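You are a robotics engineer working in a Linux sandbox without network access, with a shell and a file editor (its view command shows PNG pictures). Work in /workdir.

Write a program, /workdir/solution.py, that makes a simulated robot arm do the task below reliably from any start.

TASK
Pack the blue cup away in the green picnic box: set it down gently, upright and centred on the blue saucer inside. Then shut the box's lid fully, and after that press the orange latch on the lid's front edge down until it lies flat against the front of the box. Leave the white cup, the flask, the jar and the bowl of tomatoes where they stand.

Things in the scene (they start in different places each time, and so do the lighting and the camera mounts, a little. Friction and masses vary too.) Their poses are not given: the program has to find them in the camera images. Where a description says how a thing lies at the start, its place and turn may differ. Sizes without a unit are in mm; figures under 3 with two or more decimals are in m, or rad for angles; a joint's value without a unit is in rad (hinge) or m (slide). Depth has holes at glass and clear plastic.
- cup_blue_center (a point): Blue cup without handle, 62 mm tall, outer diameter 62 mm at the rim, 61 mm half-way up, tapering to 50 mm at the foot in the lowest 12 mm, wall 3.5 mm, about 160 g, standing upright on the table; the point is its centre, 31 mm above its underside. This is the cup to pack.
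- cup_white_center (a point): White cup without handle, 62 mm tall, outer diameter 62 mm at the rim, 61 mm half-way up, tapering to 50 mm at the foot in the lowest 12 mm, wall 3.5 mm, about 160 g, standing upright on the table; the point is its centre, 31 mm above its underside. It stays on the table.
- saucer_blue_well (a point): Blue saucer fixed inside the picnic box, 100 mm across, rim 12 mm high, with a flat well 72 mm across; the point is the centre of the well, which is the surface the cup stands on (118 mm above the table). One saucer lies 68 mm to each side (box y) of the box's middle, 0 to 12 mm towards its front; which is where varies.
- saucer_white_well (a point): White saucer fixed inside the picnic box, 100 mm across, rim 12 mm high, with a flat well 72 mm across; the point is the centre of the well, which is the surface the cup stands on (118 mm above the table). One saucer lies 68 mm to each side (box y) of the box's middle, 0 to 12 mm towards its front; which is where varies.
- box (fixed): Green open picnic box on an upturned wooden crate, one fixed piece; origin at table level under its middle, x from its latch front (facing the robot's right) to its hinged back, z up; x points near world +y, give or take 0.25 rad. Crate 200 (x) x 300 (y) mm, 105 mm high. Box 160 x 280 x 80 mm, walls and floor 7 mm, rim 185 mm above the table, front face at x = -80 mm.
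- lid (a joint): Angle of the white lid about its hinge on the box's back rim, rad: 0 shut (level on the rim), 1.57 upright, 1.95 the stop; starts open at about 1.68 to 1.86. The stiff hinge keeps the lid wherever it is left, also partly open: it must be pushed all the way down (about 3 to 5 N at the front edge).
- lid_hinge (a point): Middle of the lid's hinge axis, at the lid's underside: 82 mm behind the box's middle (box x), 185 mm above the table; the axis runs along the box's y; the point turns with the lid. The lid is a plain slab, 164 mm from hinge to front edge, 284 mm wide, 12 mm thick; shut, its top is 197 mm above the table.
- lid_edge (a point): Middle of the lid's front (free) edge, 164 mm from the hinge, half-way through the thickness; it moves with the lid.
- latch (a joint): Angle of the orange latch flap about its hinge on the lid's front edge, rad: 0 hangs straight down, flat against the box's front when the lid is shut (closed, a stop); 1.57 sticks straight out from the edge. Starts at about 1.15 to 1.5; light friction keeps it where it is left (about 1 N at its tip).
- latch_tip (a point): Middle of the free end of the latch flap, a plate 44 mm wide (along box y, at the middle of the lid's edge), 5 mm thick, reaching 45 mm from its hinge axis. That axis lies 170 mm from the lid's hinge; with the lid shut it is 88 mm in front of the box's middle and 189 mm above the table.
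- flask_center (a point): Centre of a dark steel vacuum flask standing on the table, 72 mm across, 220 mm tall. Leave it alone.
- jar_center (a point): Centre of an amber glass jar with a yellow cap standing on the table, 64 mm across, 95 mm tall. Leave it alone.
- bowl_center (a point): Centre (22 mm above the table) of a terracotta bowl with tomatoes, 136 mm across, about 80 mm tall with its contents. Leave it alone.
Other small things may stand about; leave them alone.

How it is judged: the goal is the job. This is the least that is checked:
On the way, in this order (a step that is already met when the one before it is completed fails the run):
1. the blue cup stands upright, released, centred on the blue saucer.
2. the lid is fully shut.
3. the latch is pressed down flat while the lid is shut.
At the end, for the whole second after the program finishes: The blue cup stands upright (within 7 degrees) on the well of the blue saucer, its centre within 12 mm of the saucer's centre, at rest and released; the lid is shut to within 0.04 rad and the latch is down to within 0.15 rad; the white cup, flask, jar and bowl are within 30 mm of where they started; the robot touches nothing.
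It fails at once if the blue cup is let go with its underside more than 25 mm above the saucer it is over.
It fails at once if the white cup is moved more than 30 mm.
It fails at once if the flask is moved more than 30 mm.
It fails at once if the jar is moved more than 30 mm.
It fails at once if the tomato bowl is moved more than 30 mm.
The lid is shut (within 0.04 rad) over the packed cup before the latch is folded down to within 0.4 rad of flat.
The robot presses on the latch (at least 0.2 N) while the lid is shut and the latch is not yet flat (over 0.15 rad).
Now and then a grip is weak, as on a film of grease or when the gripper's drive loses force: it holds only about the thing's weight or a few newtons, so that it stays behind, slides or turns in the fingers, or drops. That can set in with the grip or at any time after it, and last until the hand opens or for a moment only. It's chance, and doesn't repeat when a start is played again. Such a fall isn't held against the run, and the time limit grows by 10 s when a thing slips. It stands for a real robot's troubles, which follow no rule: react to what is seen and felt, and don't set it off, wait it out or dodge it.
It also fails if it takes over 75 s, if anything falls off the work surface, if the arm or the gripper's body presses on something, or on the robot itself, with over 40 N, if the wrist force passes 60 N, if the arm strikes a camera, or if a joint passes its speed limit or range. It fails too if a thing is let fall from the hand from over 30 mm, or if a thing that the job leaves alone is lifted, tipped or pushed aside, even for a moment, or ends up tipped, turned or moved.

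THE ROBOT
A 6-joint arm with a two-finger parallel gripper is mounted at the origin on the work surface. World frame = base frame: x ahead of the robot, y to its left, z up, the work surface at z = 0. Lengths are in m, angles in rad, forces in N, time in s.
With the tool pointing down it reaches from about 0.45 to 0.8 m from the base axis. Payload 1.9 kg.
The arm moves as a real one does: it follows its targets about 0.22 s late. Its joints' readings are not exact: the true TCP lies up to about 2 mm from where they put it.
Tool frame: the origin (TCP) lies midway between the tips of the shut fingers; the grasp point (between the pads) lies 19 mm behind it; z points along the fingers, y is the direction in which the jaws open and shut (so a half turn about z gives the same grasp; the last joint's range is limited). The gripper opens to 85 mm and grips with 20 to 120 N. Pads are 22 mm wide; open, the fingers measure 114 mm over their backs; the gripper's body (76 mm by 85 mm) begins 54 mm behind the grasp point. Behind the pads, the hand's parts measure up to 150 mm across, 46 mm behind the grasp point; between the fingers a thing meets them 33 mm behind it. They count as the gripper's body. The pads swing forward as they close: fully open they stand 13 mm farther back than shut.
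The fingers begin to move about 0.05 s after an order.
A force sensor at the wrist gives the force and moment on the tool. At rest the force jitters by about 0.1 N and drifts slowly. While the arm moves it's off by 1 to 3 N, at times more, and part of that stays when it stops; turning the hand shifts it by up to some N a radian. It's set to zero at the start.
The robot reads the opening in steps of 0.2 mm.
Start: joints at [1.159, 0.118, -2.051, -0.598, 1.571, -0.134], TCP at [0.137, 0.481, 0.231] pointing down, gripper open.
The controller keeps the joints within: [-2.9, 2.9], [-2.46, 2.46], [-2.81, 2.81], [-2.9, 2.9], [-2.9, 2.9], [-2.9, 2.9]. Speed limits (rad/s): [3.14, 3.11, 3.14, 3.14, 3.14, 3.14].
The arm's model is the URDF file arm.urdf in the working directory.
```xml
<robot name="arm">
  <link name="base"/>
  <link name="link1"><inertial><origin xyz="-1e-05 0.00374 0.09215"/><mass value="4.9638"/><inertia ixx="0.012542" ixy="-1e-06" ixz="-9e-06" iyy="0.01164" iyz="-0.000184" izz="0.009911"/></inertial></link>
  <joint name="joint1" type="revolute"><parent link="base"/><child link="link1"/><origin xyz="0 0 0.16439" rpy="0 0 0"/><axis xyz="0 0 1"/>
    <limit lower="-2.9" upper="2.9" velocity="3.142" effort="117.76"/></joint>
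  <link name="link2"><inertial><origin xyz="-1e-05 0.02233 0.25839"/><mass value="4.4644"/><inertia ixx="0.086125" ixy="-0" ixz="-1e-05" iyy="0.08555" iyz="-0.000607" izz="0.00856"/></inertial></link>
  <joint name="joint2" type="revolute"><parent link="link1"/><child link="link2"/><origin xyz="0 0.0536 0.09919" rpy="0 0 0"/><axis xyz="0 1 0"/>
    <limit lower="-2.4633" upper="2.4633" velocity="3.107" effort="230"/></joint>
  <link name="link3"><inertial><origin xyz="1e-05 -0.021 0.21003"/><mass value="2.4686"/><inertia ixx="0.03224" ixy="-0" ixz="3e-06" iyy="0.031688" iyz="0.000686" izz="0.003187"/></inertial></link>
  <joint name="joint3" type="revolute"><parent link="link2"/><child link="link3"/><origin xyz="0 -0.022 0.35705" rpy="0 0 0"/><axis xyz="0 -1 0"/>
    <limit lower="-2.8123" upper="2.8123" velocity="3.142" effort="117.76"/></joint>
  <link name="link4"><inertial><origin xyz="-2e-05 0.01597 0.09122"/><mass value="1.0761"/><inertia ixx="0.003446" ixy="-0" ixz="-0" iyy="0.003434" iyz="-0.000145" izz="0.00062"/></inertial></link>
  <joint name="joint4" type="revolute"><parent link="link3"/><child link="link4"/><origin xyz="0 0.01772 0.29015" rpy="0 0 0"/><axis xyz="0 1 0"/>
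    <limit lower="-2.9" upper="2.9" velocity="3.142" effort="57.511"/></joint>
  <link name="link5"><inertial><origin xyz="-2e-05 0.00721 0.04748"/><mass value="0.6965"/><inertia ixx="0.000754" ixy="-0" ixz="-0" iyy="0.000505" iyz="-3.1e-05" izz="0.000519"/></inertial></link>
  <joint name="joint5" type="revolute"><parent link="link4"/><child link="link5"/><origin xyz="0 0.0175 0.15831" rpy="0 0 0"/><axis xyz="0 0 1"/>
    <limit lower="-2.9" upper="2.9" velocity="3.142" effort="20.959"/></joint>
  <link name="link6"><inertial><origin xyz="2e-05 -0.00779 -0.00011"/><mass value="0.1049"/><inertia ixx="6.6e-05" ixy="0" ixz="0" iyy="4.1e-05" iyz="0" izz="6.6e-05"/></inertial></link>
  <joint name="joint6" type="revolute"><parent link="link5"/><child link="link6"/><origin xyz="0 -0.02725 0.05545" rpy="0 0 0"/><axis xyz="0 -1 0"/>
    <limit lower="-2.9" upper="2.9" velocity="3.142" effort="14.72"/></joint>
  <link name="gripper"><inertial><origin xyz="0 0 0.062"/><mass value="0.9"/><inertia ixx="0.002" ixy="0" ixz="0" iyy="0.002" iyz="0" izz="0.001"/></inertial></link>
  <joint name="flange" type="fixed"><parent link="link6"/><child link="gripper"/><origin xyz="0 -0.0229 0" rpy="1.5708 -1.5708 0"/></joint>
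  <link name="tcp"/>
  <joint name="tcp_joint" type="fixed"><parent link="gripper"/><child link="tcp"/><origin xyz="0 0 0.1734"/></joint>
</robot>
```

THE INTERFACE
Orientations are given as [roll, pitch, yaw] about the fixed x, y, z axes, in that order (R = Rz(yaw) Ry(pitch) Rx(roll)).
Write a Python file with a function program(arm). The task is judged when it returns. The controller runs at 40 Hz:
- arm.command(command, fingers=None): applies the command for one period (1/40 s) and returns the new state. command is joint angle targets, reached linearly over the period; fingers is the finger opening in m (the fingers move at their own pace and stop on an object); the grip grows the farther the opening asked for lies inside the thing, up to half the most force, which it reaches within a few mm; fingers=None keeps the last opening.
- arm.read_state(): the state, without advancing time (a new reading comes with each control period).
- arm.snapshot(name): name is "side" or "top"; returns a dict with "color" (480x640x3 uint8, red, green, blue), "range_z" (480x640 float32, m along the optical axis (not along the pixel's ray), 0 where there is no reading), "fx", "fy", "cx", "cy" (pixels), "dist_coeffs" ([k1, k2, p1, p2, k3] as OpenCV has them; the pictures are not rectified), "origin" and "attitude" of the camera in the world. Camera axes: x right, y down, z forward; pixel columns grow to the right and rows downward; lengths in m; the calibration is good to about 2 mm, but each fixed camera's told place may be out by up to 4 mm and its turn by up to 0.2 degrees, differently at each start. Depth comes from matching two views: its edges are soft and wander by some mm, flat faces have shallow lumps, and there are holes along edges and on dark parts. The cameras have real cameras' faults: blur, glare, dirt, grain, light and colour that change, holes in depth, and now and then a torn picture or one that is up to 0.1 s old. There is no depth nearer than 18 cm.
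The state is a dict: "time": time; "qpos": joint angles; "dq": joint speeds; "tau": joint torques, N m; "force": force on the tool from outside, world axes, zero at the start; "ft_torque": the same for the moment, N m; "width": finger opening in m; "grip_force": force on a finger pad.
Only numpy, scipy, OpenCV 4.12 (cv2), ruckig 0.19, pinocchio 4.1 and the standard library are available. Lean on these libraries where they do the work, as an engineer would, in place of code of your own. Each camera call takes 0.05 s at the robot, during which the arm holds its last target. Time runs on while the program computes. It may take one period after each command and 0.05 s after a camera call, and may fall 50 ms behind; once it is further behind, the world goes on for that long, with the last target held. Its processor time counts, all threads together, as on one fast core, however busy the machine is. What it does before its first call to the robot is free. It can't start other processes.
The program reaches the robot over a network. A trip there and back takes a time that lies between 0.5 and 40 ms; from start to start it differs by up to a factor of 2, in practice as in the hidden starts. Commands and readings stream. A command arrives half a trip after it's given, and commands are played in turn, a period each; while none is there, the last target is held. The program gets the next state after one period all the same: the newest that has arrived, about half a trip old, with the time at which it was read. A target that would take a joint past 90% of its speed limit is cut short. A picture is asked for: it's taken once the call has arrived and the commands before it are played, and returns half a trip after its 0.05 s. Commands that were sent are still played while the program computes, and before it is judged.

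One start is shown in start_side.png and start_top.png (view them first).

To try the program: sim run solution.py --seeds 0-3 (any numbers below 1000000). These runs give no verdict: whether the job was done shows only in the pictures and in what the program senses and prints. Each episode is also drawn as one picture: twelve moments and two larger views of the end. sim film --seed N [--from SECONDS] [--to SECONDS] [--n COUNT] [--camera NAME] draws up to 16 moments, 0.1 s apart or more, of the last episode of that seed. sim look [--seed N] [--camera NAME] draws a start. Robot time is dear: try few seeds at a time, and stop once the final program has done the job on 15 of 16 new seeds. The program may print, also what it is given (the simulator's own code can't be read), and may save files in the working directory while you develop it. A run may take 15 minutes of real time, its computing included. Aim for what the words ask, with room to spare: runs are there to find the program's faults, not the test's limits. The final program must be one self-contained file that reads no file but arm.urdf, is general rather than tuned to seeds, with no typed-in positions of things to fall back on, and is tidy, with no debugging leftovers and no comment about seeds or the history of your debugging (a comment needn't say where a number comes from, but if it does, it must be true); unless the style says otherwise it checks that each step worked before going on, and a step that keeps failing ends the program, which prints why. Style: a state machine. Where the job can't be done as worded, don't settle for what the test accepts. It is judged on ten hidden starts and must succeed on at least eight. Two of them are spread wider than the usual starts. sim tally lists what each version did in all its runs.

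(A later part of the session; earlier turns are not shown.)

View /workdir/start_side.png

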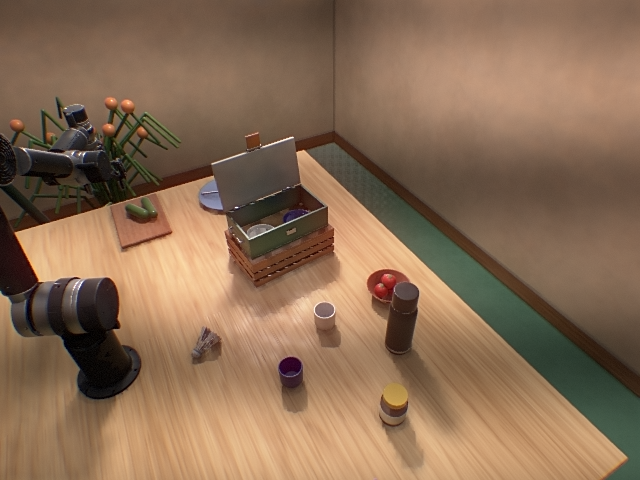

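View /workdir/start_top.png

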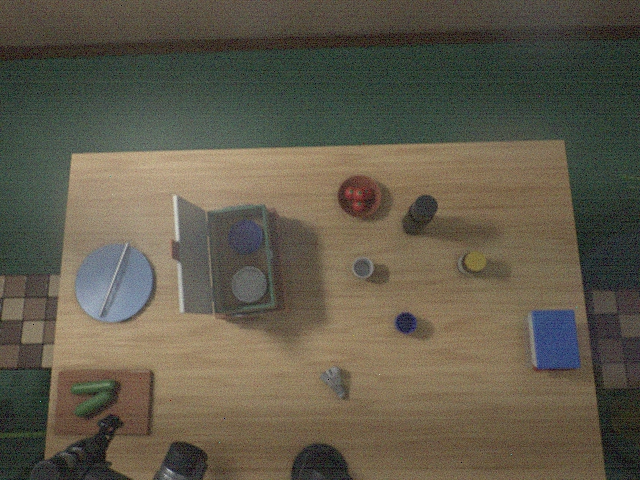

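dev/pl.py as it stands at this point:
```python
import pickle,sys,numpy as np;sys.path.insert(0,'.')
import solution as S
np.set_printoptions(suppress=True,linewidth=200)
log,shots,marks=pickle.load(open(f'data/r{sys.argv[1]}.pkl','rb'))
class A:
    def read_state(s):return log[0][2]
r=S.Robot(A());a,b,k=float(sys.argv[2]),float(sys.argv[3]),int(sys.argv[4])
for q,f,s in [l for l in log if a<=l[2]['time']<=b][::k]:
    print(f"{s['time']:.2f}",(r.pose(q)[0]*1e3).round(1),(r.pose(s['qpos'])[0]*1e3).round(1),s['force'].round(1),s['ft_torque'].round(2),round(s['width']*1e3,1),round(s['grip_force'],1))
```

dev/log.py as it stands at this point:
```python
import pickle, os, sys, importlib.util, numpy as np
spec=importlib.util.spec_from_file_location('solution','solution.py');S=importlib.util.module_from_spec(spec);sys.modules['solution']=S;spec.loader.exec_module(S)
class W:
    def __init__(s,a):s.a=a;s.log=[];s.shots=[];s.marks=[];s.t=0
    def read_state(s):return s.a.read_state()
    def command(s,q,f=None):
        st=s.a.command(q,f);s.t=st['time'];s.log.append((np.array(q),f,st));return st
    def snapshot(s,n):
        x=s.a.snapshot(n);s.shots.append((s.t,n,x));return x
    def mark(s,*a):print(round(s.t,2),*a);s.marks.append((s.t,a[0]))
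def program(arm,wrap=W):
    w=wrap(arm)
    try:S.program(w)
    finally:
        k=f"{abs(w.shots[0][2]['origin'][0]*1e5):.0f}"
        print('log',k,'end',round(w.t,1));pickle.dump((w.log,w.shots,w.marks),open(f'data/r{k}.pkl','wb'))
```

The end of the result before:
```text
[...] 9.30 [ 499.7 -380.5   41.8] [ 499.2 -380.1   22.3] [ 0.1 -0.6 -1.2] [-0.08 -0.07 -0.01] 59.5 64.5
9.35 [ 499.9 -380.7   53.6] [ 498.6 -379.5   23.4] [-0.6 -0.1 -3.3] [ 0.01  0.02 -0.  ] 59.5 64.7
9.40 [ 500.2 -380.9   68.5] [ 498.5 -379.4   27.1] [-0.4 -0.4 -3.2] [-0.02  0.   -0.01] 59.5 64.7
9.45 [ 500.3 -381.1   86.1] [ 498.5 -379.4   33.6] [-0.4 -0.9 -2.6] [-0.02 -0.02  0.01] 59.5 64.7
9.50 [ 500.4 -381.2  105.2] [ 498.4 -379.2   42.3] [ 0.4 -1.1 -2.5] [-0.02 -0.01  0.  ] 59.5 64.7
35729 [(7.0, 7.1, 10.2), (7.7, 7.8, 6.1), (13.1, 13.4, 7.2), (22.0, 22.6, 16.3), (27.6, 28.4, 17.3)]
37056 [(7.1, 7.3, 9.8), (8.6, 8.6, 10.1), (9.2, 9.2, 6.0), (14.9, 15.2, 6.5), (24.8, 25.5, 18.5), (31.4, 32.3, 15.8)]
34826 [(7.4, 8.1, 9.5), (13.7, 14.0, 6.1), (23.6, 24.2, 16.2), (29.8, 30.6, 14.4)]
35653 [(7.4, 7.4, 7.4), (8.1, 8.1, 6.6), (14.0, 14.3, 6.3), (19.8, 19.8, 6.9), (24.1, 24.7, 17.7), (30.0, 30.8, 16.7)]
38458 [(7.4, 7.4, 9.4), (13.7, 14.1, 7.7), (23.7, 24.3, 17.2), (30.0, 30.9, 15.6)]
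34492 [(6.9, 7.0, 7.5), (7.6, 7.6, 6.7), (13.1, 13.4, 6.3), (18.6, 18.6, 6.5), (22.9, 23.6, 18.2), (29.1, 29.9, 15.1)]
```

```bash
cd /workdir; cat > dev/drop_t.py <<'E'
exec(open('dev/log.py').read().replace('def program(arm,','def base(arm,'))
DELAY=__D__
class Wd(W):
    t0=None;done=False
    def command(s,q,f=None):
        if s.t0 is None and s.log and s.log[-1][2]['grip_force']>40 and f is None:s.t0=s.t
        if s.t0 is not None and not s.done and s.t>s.t0+DELAY:
            f=.064
            if s.t>s.t0+DELAY+.3:f=.04;s.done=True
        return W.command(s,q,f)
def program(arm):base(arm,Wd)
E
i=8; for d in 1.0 1.6 2.0 2.5; do sed "s/__D__/$d/" dev/drop_t.py > dev/drop_$d.py; echo "== $d"; sim run dev/drop_$d.py --seeds $i; i=$((i+1)); done
```

```text
== 1.0
seed 8: stopped at 18.87 s: the program stopped with an error, or used up its computing time (18.87 s, 3.41 s of it while the program computed)
  peaks (forces smoothed over 0.04 s; joint_speed as a share of its limit): {'wrist_N': 7.93, 'joint_speed': 0.46}
  printed:
    Traceback (most recent call last):
      File "/workdir/dev/drop_1.0.py", line 11, in program
        def program(arm):base(arm,Wd)
                         ~~~~^^^^^^^^
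      File "<string>", line 16, in base
    OSError: [Errno 27] File too large
      0.0 s  cup at [ 0.485 -0.242], saucer at [0.655 0.153]
      7.4 s  poor grip: 60 mm at 5 N
     10.7 s  CARRY failed: the cup slipped from the fingers
     13.7 s  cup is on its side, 518.1 mm from the saucer's centre
     13.7 s  GRASP failed: the hand has no room to take the cup and set it down
     13.7 s  cup is on its side, 518.1 mm from the saucer's centre
     13.7 s  GRASP failed: the hand has no room to take the cup and set it down
     13.7 s  cup is on its side, 518.0 mm from the saucer's centre
     13.7 s  GRASP failed: the hand has no room to take the cup and set it down
     13.7 s  cup is on its side, 518.2 mm from the saucer's centre
     13.7 s  GRASP failed: the hand has no room to take the cup and set it down
     13.7 s  cup is on its side, 518.1 mm from the saucer's centre
     13.7 s  GRASP failed: the hand has no room to take the cup and set it down
     13.7 s  cup is on its side, 518.0 mm from the saucer's centre
     13.7 s  giving up after 6 tries of GRASP; the last finding: cup is on its side, 518.0 mm from the saucer's centre
    log 37858 end 13.7
seed 8 drawn, picture: /workdir/pics/film_20_8.png
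1 run
== 1.6
seed 9: stopped at 16.95 s: the program stopped with an error, or used up its computing time (16.95 s, 2.47 s of it while the program computed)
  peaks (forces smoothed over 0.04 s; joint_speed as a share of its limit): {'wrist_N': 8.39, 'joint_speed': 0.51}
  printed:
    Traceback (most recent call last):
      File "/workdir/dev/drop_1.6.py", line 11, in program
        def program(arm):base(arm,Wd)
                         ~~~~^^^^^^^^
      File "<string>", line 16, in base
    OSError: [Errno 27] File too large
      0.0 s  cup at [ 0.533 -0.276], saucer at [0.653 0.221]
      9.8 s  CARRY failed: the cup slipped from the fingers
     12.8 s  cup is on its side, 290.2 mm from the saucer's centre
     12.8 s  GRASP failed: the hand has no room to take the cup and set it down
     12.8 s  cup is on its side, 290.4 mm from the saucer's centre
     12.8 s  GRASP failed: the hand has no room to take the cup and set it down
     12.8 s  cup is on its side, 290.5 mm from the saucer's centre
     12.8 s  GRASP failed: the hand has no room to take the cup and set it down
     12.8 s  cup is on its side, 290.3 mm from the saucer's centre
     12.8 s  GRASP failed: the hand has no room to take the cup and set it down
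     12.8 s  cup is on its side, 290.5 mm from the saucer's centre
     12.8 s  GRASP failed: the hand has no room to take the cup and set it down
     12.8 s  cup is on its side, 290.6 mm from the saucer's centre
     12.8 s  giving up after 6 tries of GRASP; the last finding: cup is on its side, 290.6 mm from the saucer's centre
    log 35568 end 12.8
seed 9 drawn, picture: /workdir/pics/film_21_9.png
1 run
== 2.0
seed 10: ran (40.96 s, 0.78 s of it while the program computed)
  peaks (forces smoothed over 0.04 s; joint_speed as a share of its limit): {'wrist_N': 20.97, 'joint_speed': 0.48}
  printed:
      0.0 s  cup at [ 0.472 -0.217], saucer at [0.586 0.04 ]
      9.7 s  CARRY failed: the cup slipped from the fingers
     12.2 s  cup is upright, 11.3 mm from the saucer's centre
     23.1 s  cup let go +0.8 mm from the expected height
     25.6 s  cup is upright, 2.9 mm from the saucer's centre
     32.8 s  lid stopped +0.1 mm from the expected height and is seen at 0.02 rad
     37.7 s  latch stopped +1.1 mm from the expected place
     39.5 s  lid is seen at 0.02 rad, the latch 8 mm proud of the front
     39.5 s  done: the cup is packed, the lid shut and the latch down
    log 38323 end 39.5
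seed 10 drawn, picture: /workdir/pics/film_22_10.png
1 run
== 2.5
seed 11: ran (13.77 s, 0.23 s of it while the program computed)
  peaks (forces smoothed over 0.04 s; joint_speed as a share of its limit): {'wrist_N': 34.9, 'joint_speed': 0.42}
  printed:
      0.0 s  cup at [ 0.546 -0.082], saucer at [0.57  0.233]
      7.3 s  poor grip: 60 mm at 10 N
     12.1 s  CARRY failed: the arm bumped into something
     12.1 s  CHECK_CUP failed: the arm bumped into something
     12.2 s  CHECK_CUP failed: the arm bumped into something
     12.2 s  CHECK_CUP failed: the arm bumped into something
     12.3 s  CHECK_CUP failed: the arm bumped into something
     12.3 s  CHECK_CUP failed: the arm bumped into something
     12.4 s  CHECK_CUP failed: the arm bumped into something
     12.4 s  CHECK_CUP failed: the arm bumped into something
     12.5 s  CHECK_CUP failed: the arm bumped into something
     12.5 s  giving up after 8 tries of CHECK_CUP; the last finding: CHECK_CUP failed: the arm bumped into something
    log 35463 end 12.5
seed 11 drawn, picture: /workdir/pics/film_23_11.png
1 run
```

View /workdir/pics/film_20_8.png

View /workdir/pics/film_21_9.png

View /workdir/pics/film_23_11.png

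```bash
cd /workdir; ls -la data; python3 dev/pl.py 35463 10.3 12.6 2
```

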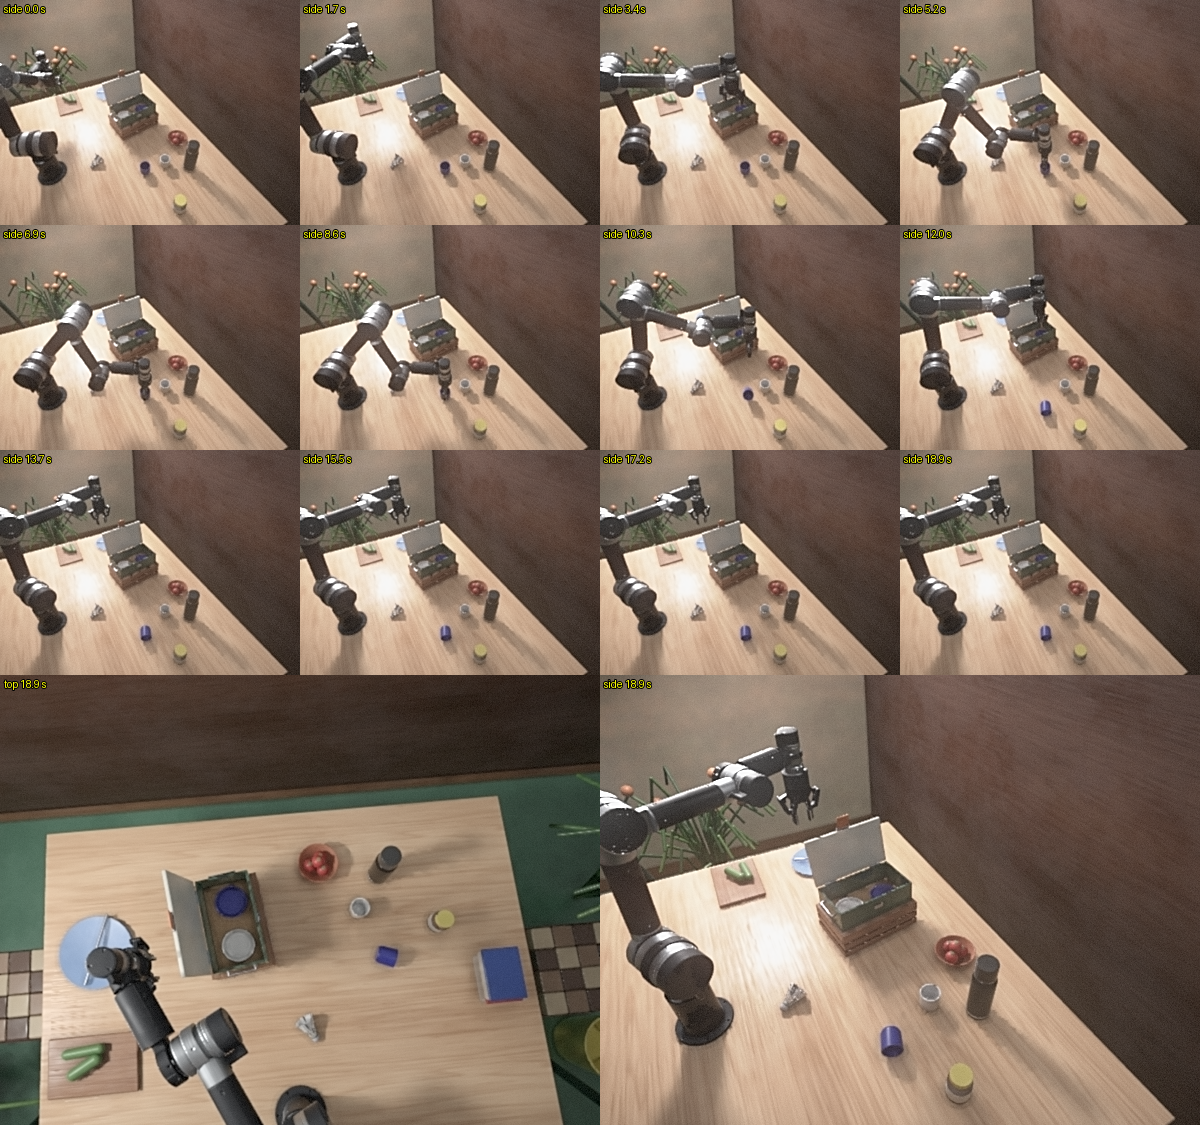

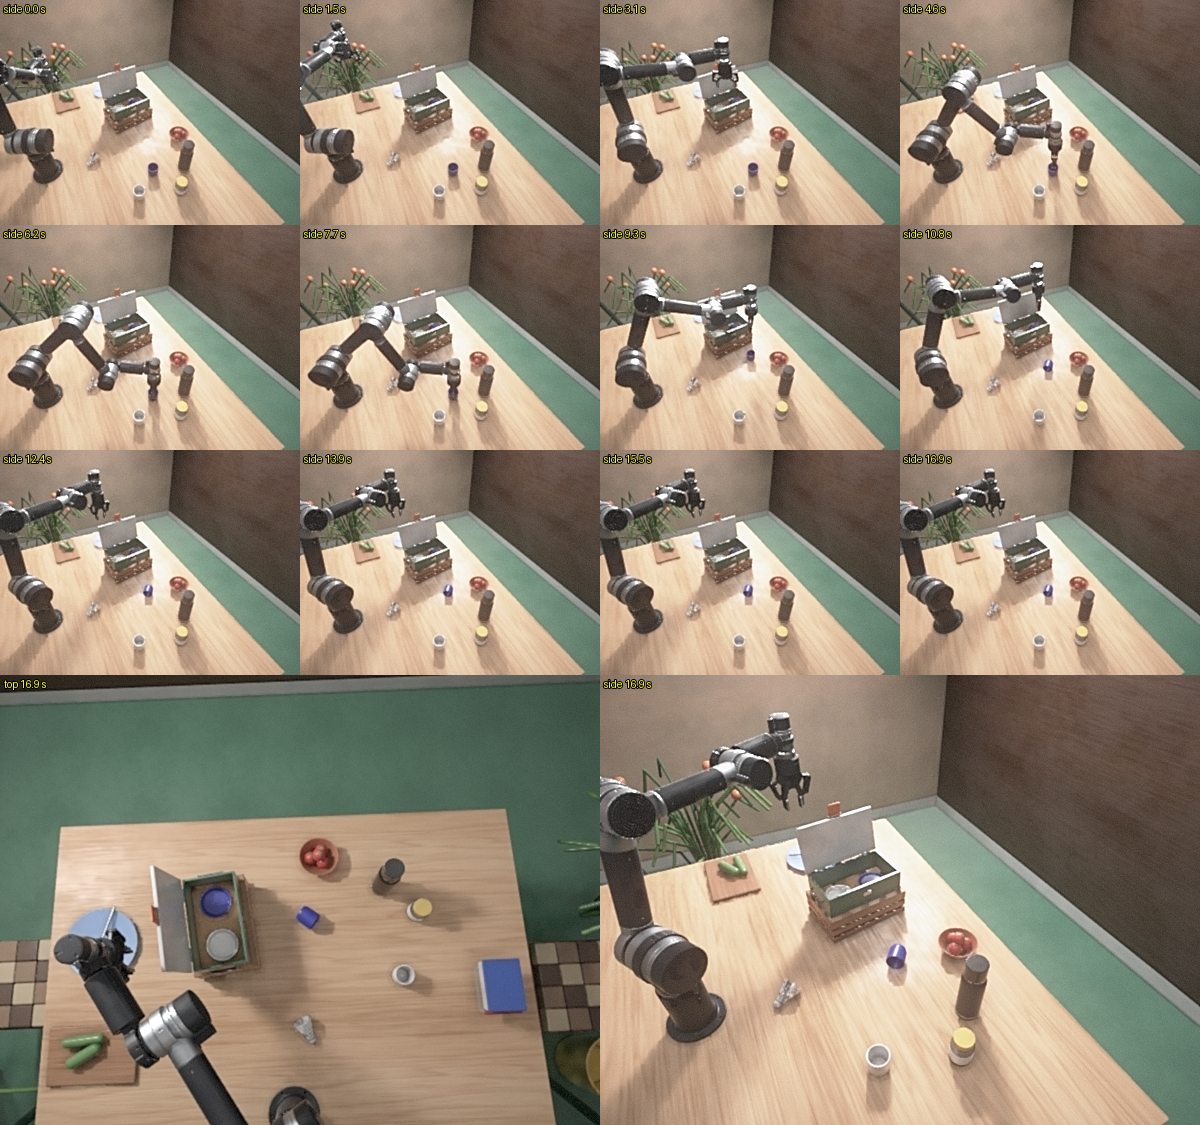

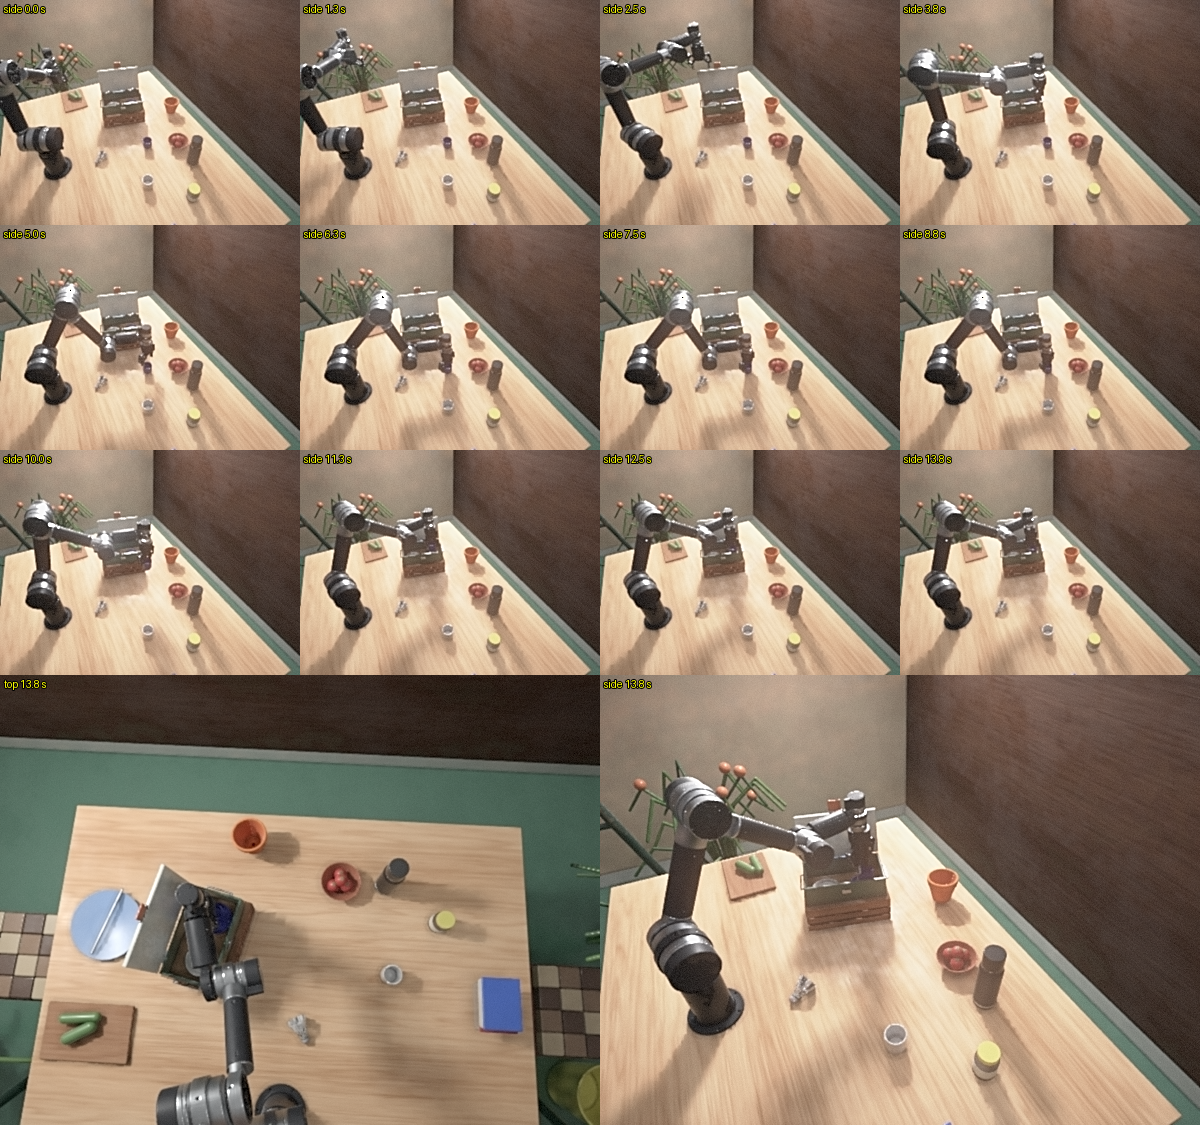

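```text
total 618960
drwxr-xr-x 2 agent agent     4096 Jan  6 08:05 .
drwxr-xr-x 5 agent agent     4096 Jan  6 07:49 ..
-rw-r--r-- 1 agent agent 21508014 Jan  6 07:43 d0.pkl
-rw-r--r-- 1 agent agent 21508014 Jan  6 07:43 d1.pkl
-rw-r--r-- 1 agent agent 21508014 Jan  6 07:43 d2.pkl
-rw-r--r-- 1 agent agent 21508014 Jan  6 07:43 d3.pkl
-rw-r--r-- 1 agent agent 21508014 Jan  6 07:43 d4.pkl
-rw-r--r-- 1 agent agent 21508014 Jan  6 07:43 d5.pkl
-rw-r--r-- 1 agent agent 21508014 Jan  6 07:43 d6.pkl
-rw-r--r-- 1 agent agent 21508014 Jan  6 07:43 d7.pkl
-rw-r--r-- 1 agent agent 39283801 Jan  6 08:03 r34492.pkl
-rw-r--r-- 1 agent agent 13142350 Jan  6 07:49 r34762.pkl
-rw-r--r-- 1 agent agent 39296165 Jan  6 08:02 r34826.pkl
-rw-r--r-- 1 agent agent 13132341 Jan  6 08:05 r35463.pkl
-rw-r--r-- 1 agent agent 67108864 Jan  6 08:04 r35568.pkl
-rw-r--r-- 1 agent agent 39300411 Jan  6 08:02 r35653.pkl
-rw-r--r-- 1 agent agent 39254183 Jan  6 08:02 r35729.pkl
-rw-r--r-- 1 agent agent 13127780 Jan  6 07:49 r36265.pkl
-rw-r--r-- 1 agent agent 39328983 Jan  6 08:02 r37056.pkl
-rw-r--r-- 1 agent agent 67108864 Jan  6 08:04 r37858.pkl
-rw-r--r-- 1 agent agent 52330715 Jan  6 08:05 r38323.pkl
-rw-r--r-- 1 agent agent 39302753 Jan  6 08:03 r38458.pkl
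10.30 [581.1 148.4 250. ] [579.6  60.3 250.7] [ 0.6 -0.8 -1.2] [-0.01 -0.02 -0.  ] 59.3 64.6
10.35 [579.7 168.3 249.9] [581.1  80.  250.9] [ 0.5 -0.5 -1.7] [-0.   -0.02  0.  ] 59.3 64.6
10.40 [577.7 187.2 249.1] [581.9  99.8 250.9] [ 0.5 -0.3 -0.7] [-0.01 -0.02 -0.  ] 59.3 64.6
10.45 [575.4 204.  246.9] [582.1 119.7 251. ] [ 0.3  1.3 -1.2] [ 0.   -0.03  0.  ] 59.3 64.6
10.50 [573.4 217.1 242.9] [581.8 139.4 250.9] [ 1.1  0.8 -1.5] [ 0.01 -0.02  0.01] 59.3 64.6
10.55 [571.8 226.  237.2] [580.8 158.4 250.3] [ 1.   1.2 -0.9] [ 0.06 -0.   -0.01] 59.3 64.6
10.60 [570.9 230.8 230.6] [579.1 175.8 248.7] [ 0.4  1.  -0.2] [ 0.08 -0.04 -0.  ] 59.3 64.5
10.65 [570.5 232.7 223.7] [576.6 190.8 245.3] [-0.7  1.9 -0.6] [0.1  0.02 0.  ] 59.3 64.6
10.70 [570.4 233.1 217.2] [574.7 203.1 241.1] [-1.1  1.7 -1.1] [ 0.1   0.07 -0.01] 59.3 64.6
10.75 [570.4 233.1 211. ] [574.2 212.5 237.2] [-0.5  1.2 -0.9] [ 0.1   0.04 -0.01] 59.3 64.6
10.80 [570.4 233.1 205. ] [574.2 219.3 232.8] [-0.2  1.4 -0.5] [ 0.1  -0.02  0.  ] 59.3 64.5
10.85 [570.4 233.1 199. ] [573.7 223.5 227.1] [-0.4  0.6 -1.1] [ 0.06 -0.   -0.  ] 59.3 64.6
10.90 [570.4 233.1 193.1] [573.1 226.1 220.8] [-0.4  1.3 -1.5] [0.04 0.   0.  ] 59.3 64.6
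10.95 [570.4 233.1 187.5] [572.7 227.7 214.5] [ 0.2  0.3 -1.2] [ 0.03  0.01 -0.  ] 59.3 64.6
11.00 [570.3 233.1 182.7] [572.5 228.6 208.5] [ 0.   0.9 -1.1] [ 0.01  0.   -0.  ] 59.3 64.6
11.05 [570.3 233.1 179. ] [572.4 229.2 202.5] [-0.2  0.2 -0.7] [ 0.01  0.   -0.01] 59.3 64.6
11.10 [570.3 233.1 176.7] [572.3 229.5 196.8] [-0.4  0.3 -1.5] [-0.   -0.    0.01] 59.3 64.6
11.15 [570.2 233.1 175.5] [572.1 229.7 191.6] [-0.2  0.7 -1.7] [0.01 0.01 0.01] 59.3 64.6
11.20 [570.2 233.1 175.1] [572.  229.9 187. ] [-0.1  0.1 -1.5] [-0.   -0.01 -0.  ] 59.3 64.6
11.25 [570.2 233.1 175. ] [571.7 230.3 183.3] [-0.1 -0.2 -1.7] [-0.01 -0.    0.  ] 59.3 64.6
11.30 [570.2 233.1 175. ] [571.4 230.7 180.4] [ 0.2  0.3 -1.6] [ 0.    0.01 -0.  ] 59.3 64.6
11.35 [570.2 233.1 175. ] [571.1 231.2 178.5] [-0.1  0.4 -1.2] [0.01 0.01 0.01] 59.3 64.6
11.40 [570.2 233.1 175. ] [571.  231.8 177.5] [-0.2  0.2 -0.2] [0.   0.01 0.  ] 63.5 0.0
11.45 [570.2 233.1 175. ] [571.  232.2 177.1] [-0.1  0.2  0. ] [-0.    0.01  0.01] 64.1 0.0
11.50 [570.2 233.1 175. ] [570.9 232.5 176.8] [-0.3  0.3 -0. ] [-0.    0.01  0.02] 64.1 0.0
11.55 [570.2 233.1 175. ] [570.8 232.7 176.6] [-0.2  0.2  0.1] [0. 0. 0.] 64.1 0.0
11.60 [570.2 233.1 175. ] [570.7 232.9 176.2] [0.  0.3 0. ] [-0.01  0.01  0.01] 64.1 0.0
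11.65 [570.2 233.1 175. ] [570.6 233.  176. ] [0.  0.1 0.2] [-0.02 -0.    0.  ] 64.1 0.0
11.70 [570.2 233.1 174.9] [570.5 233.1 175.7] [1.3 1.8 5. ] [ 0.36 -0.5   0.02] 58.2 4.6
11.75 [571.  233.2 176.4] [571.6 233.4 177.1] [-9.4 -3.7 33.4] [-1.01  2.3  -0.04] 51.2 16.0
11.80 [571.  233.2 176.4] [572.3 233.6 177.9] [-8.6 -4.2 37.5] [-1.23  2.36 -0.01] 43.5 18.7
11.85 [571.  233.2 176.4] [572.6 233.7 178.3] [-7.5 -3.3 31.7] [-0.98  1.93 -0.03] 40.4 15.7
11.90 [571.  233.2 176.4] [572.6 233.7 178.4] [-7.7 -3.4 32.3] [-1.01  2.   -0.02] 40.2 16.2
11.95 [571.  233.2 176.4] [572.6 233.7 178.4] [-7.6 -3.3 32.5] [-1.03  2.01 -0.02] 40.2 16.2
12.00 [571.  233.2 176.4] [572.6 233.7 178.4] [-7.6 -3.4 32.4] [-1.02  2.   -0.02] 40.2 16.2
12.05 [571.  233.2 176.4] [572.6 233.7 178.4] [-7.5 -3.3 32.2] [-1.03  2.   -0.02] 40.2 16.2
12.10 [571.  233.2 176.4] [572.6 233.7 178.4] [-8.  -3.3 32.3] [-1.03  2.02 -0.02] 40.2 16.2
12.15 [571.  233.2 176.4] [572.6 233.7 178.3] [-7.7 -3.5 32.3] [-1.03  2.02 -0.01] 40.2 16.2
12.20 [571.  233.2 176.4] [572.6 233.7 178.3] [-7.7 -3.4 32.4] [-1.02  1.99 -0.01] 40.2 16.2
12.25 [571.  233.2 176.4] [572.6 233.7 178.4] [-7.8 -3.4 32.3] [-1.02  2.01 -0.02] 40.2 16.2
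12.30 [571.  233.2 176.4] [572.6 233.7 178.4] [-7.8 -3.4 32.2] [-1.03  2.01 -0.03] 40.2 16.2
12.35 [571.  233.2 176.4] [572.6 233.7 178.4] [-7.6 -3.4 32.5] [-1.04  2.   -0.01] 40.2 16.2
12.40 [571.  233.2 176.4] [572.6 233.7 178.4] [-7.6 -3.5 32.3] [-1.04  2.   -0.01] 40.2 16.2
12.45 [571.  233.2 176.4] [572.6 233.7 178.4] [-7.7 -3.4 32.5] [-1.01  1.99 -0.02] 40.2 16.2
```

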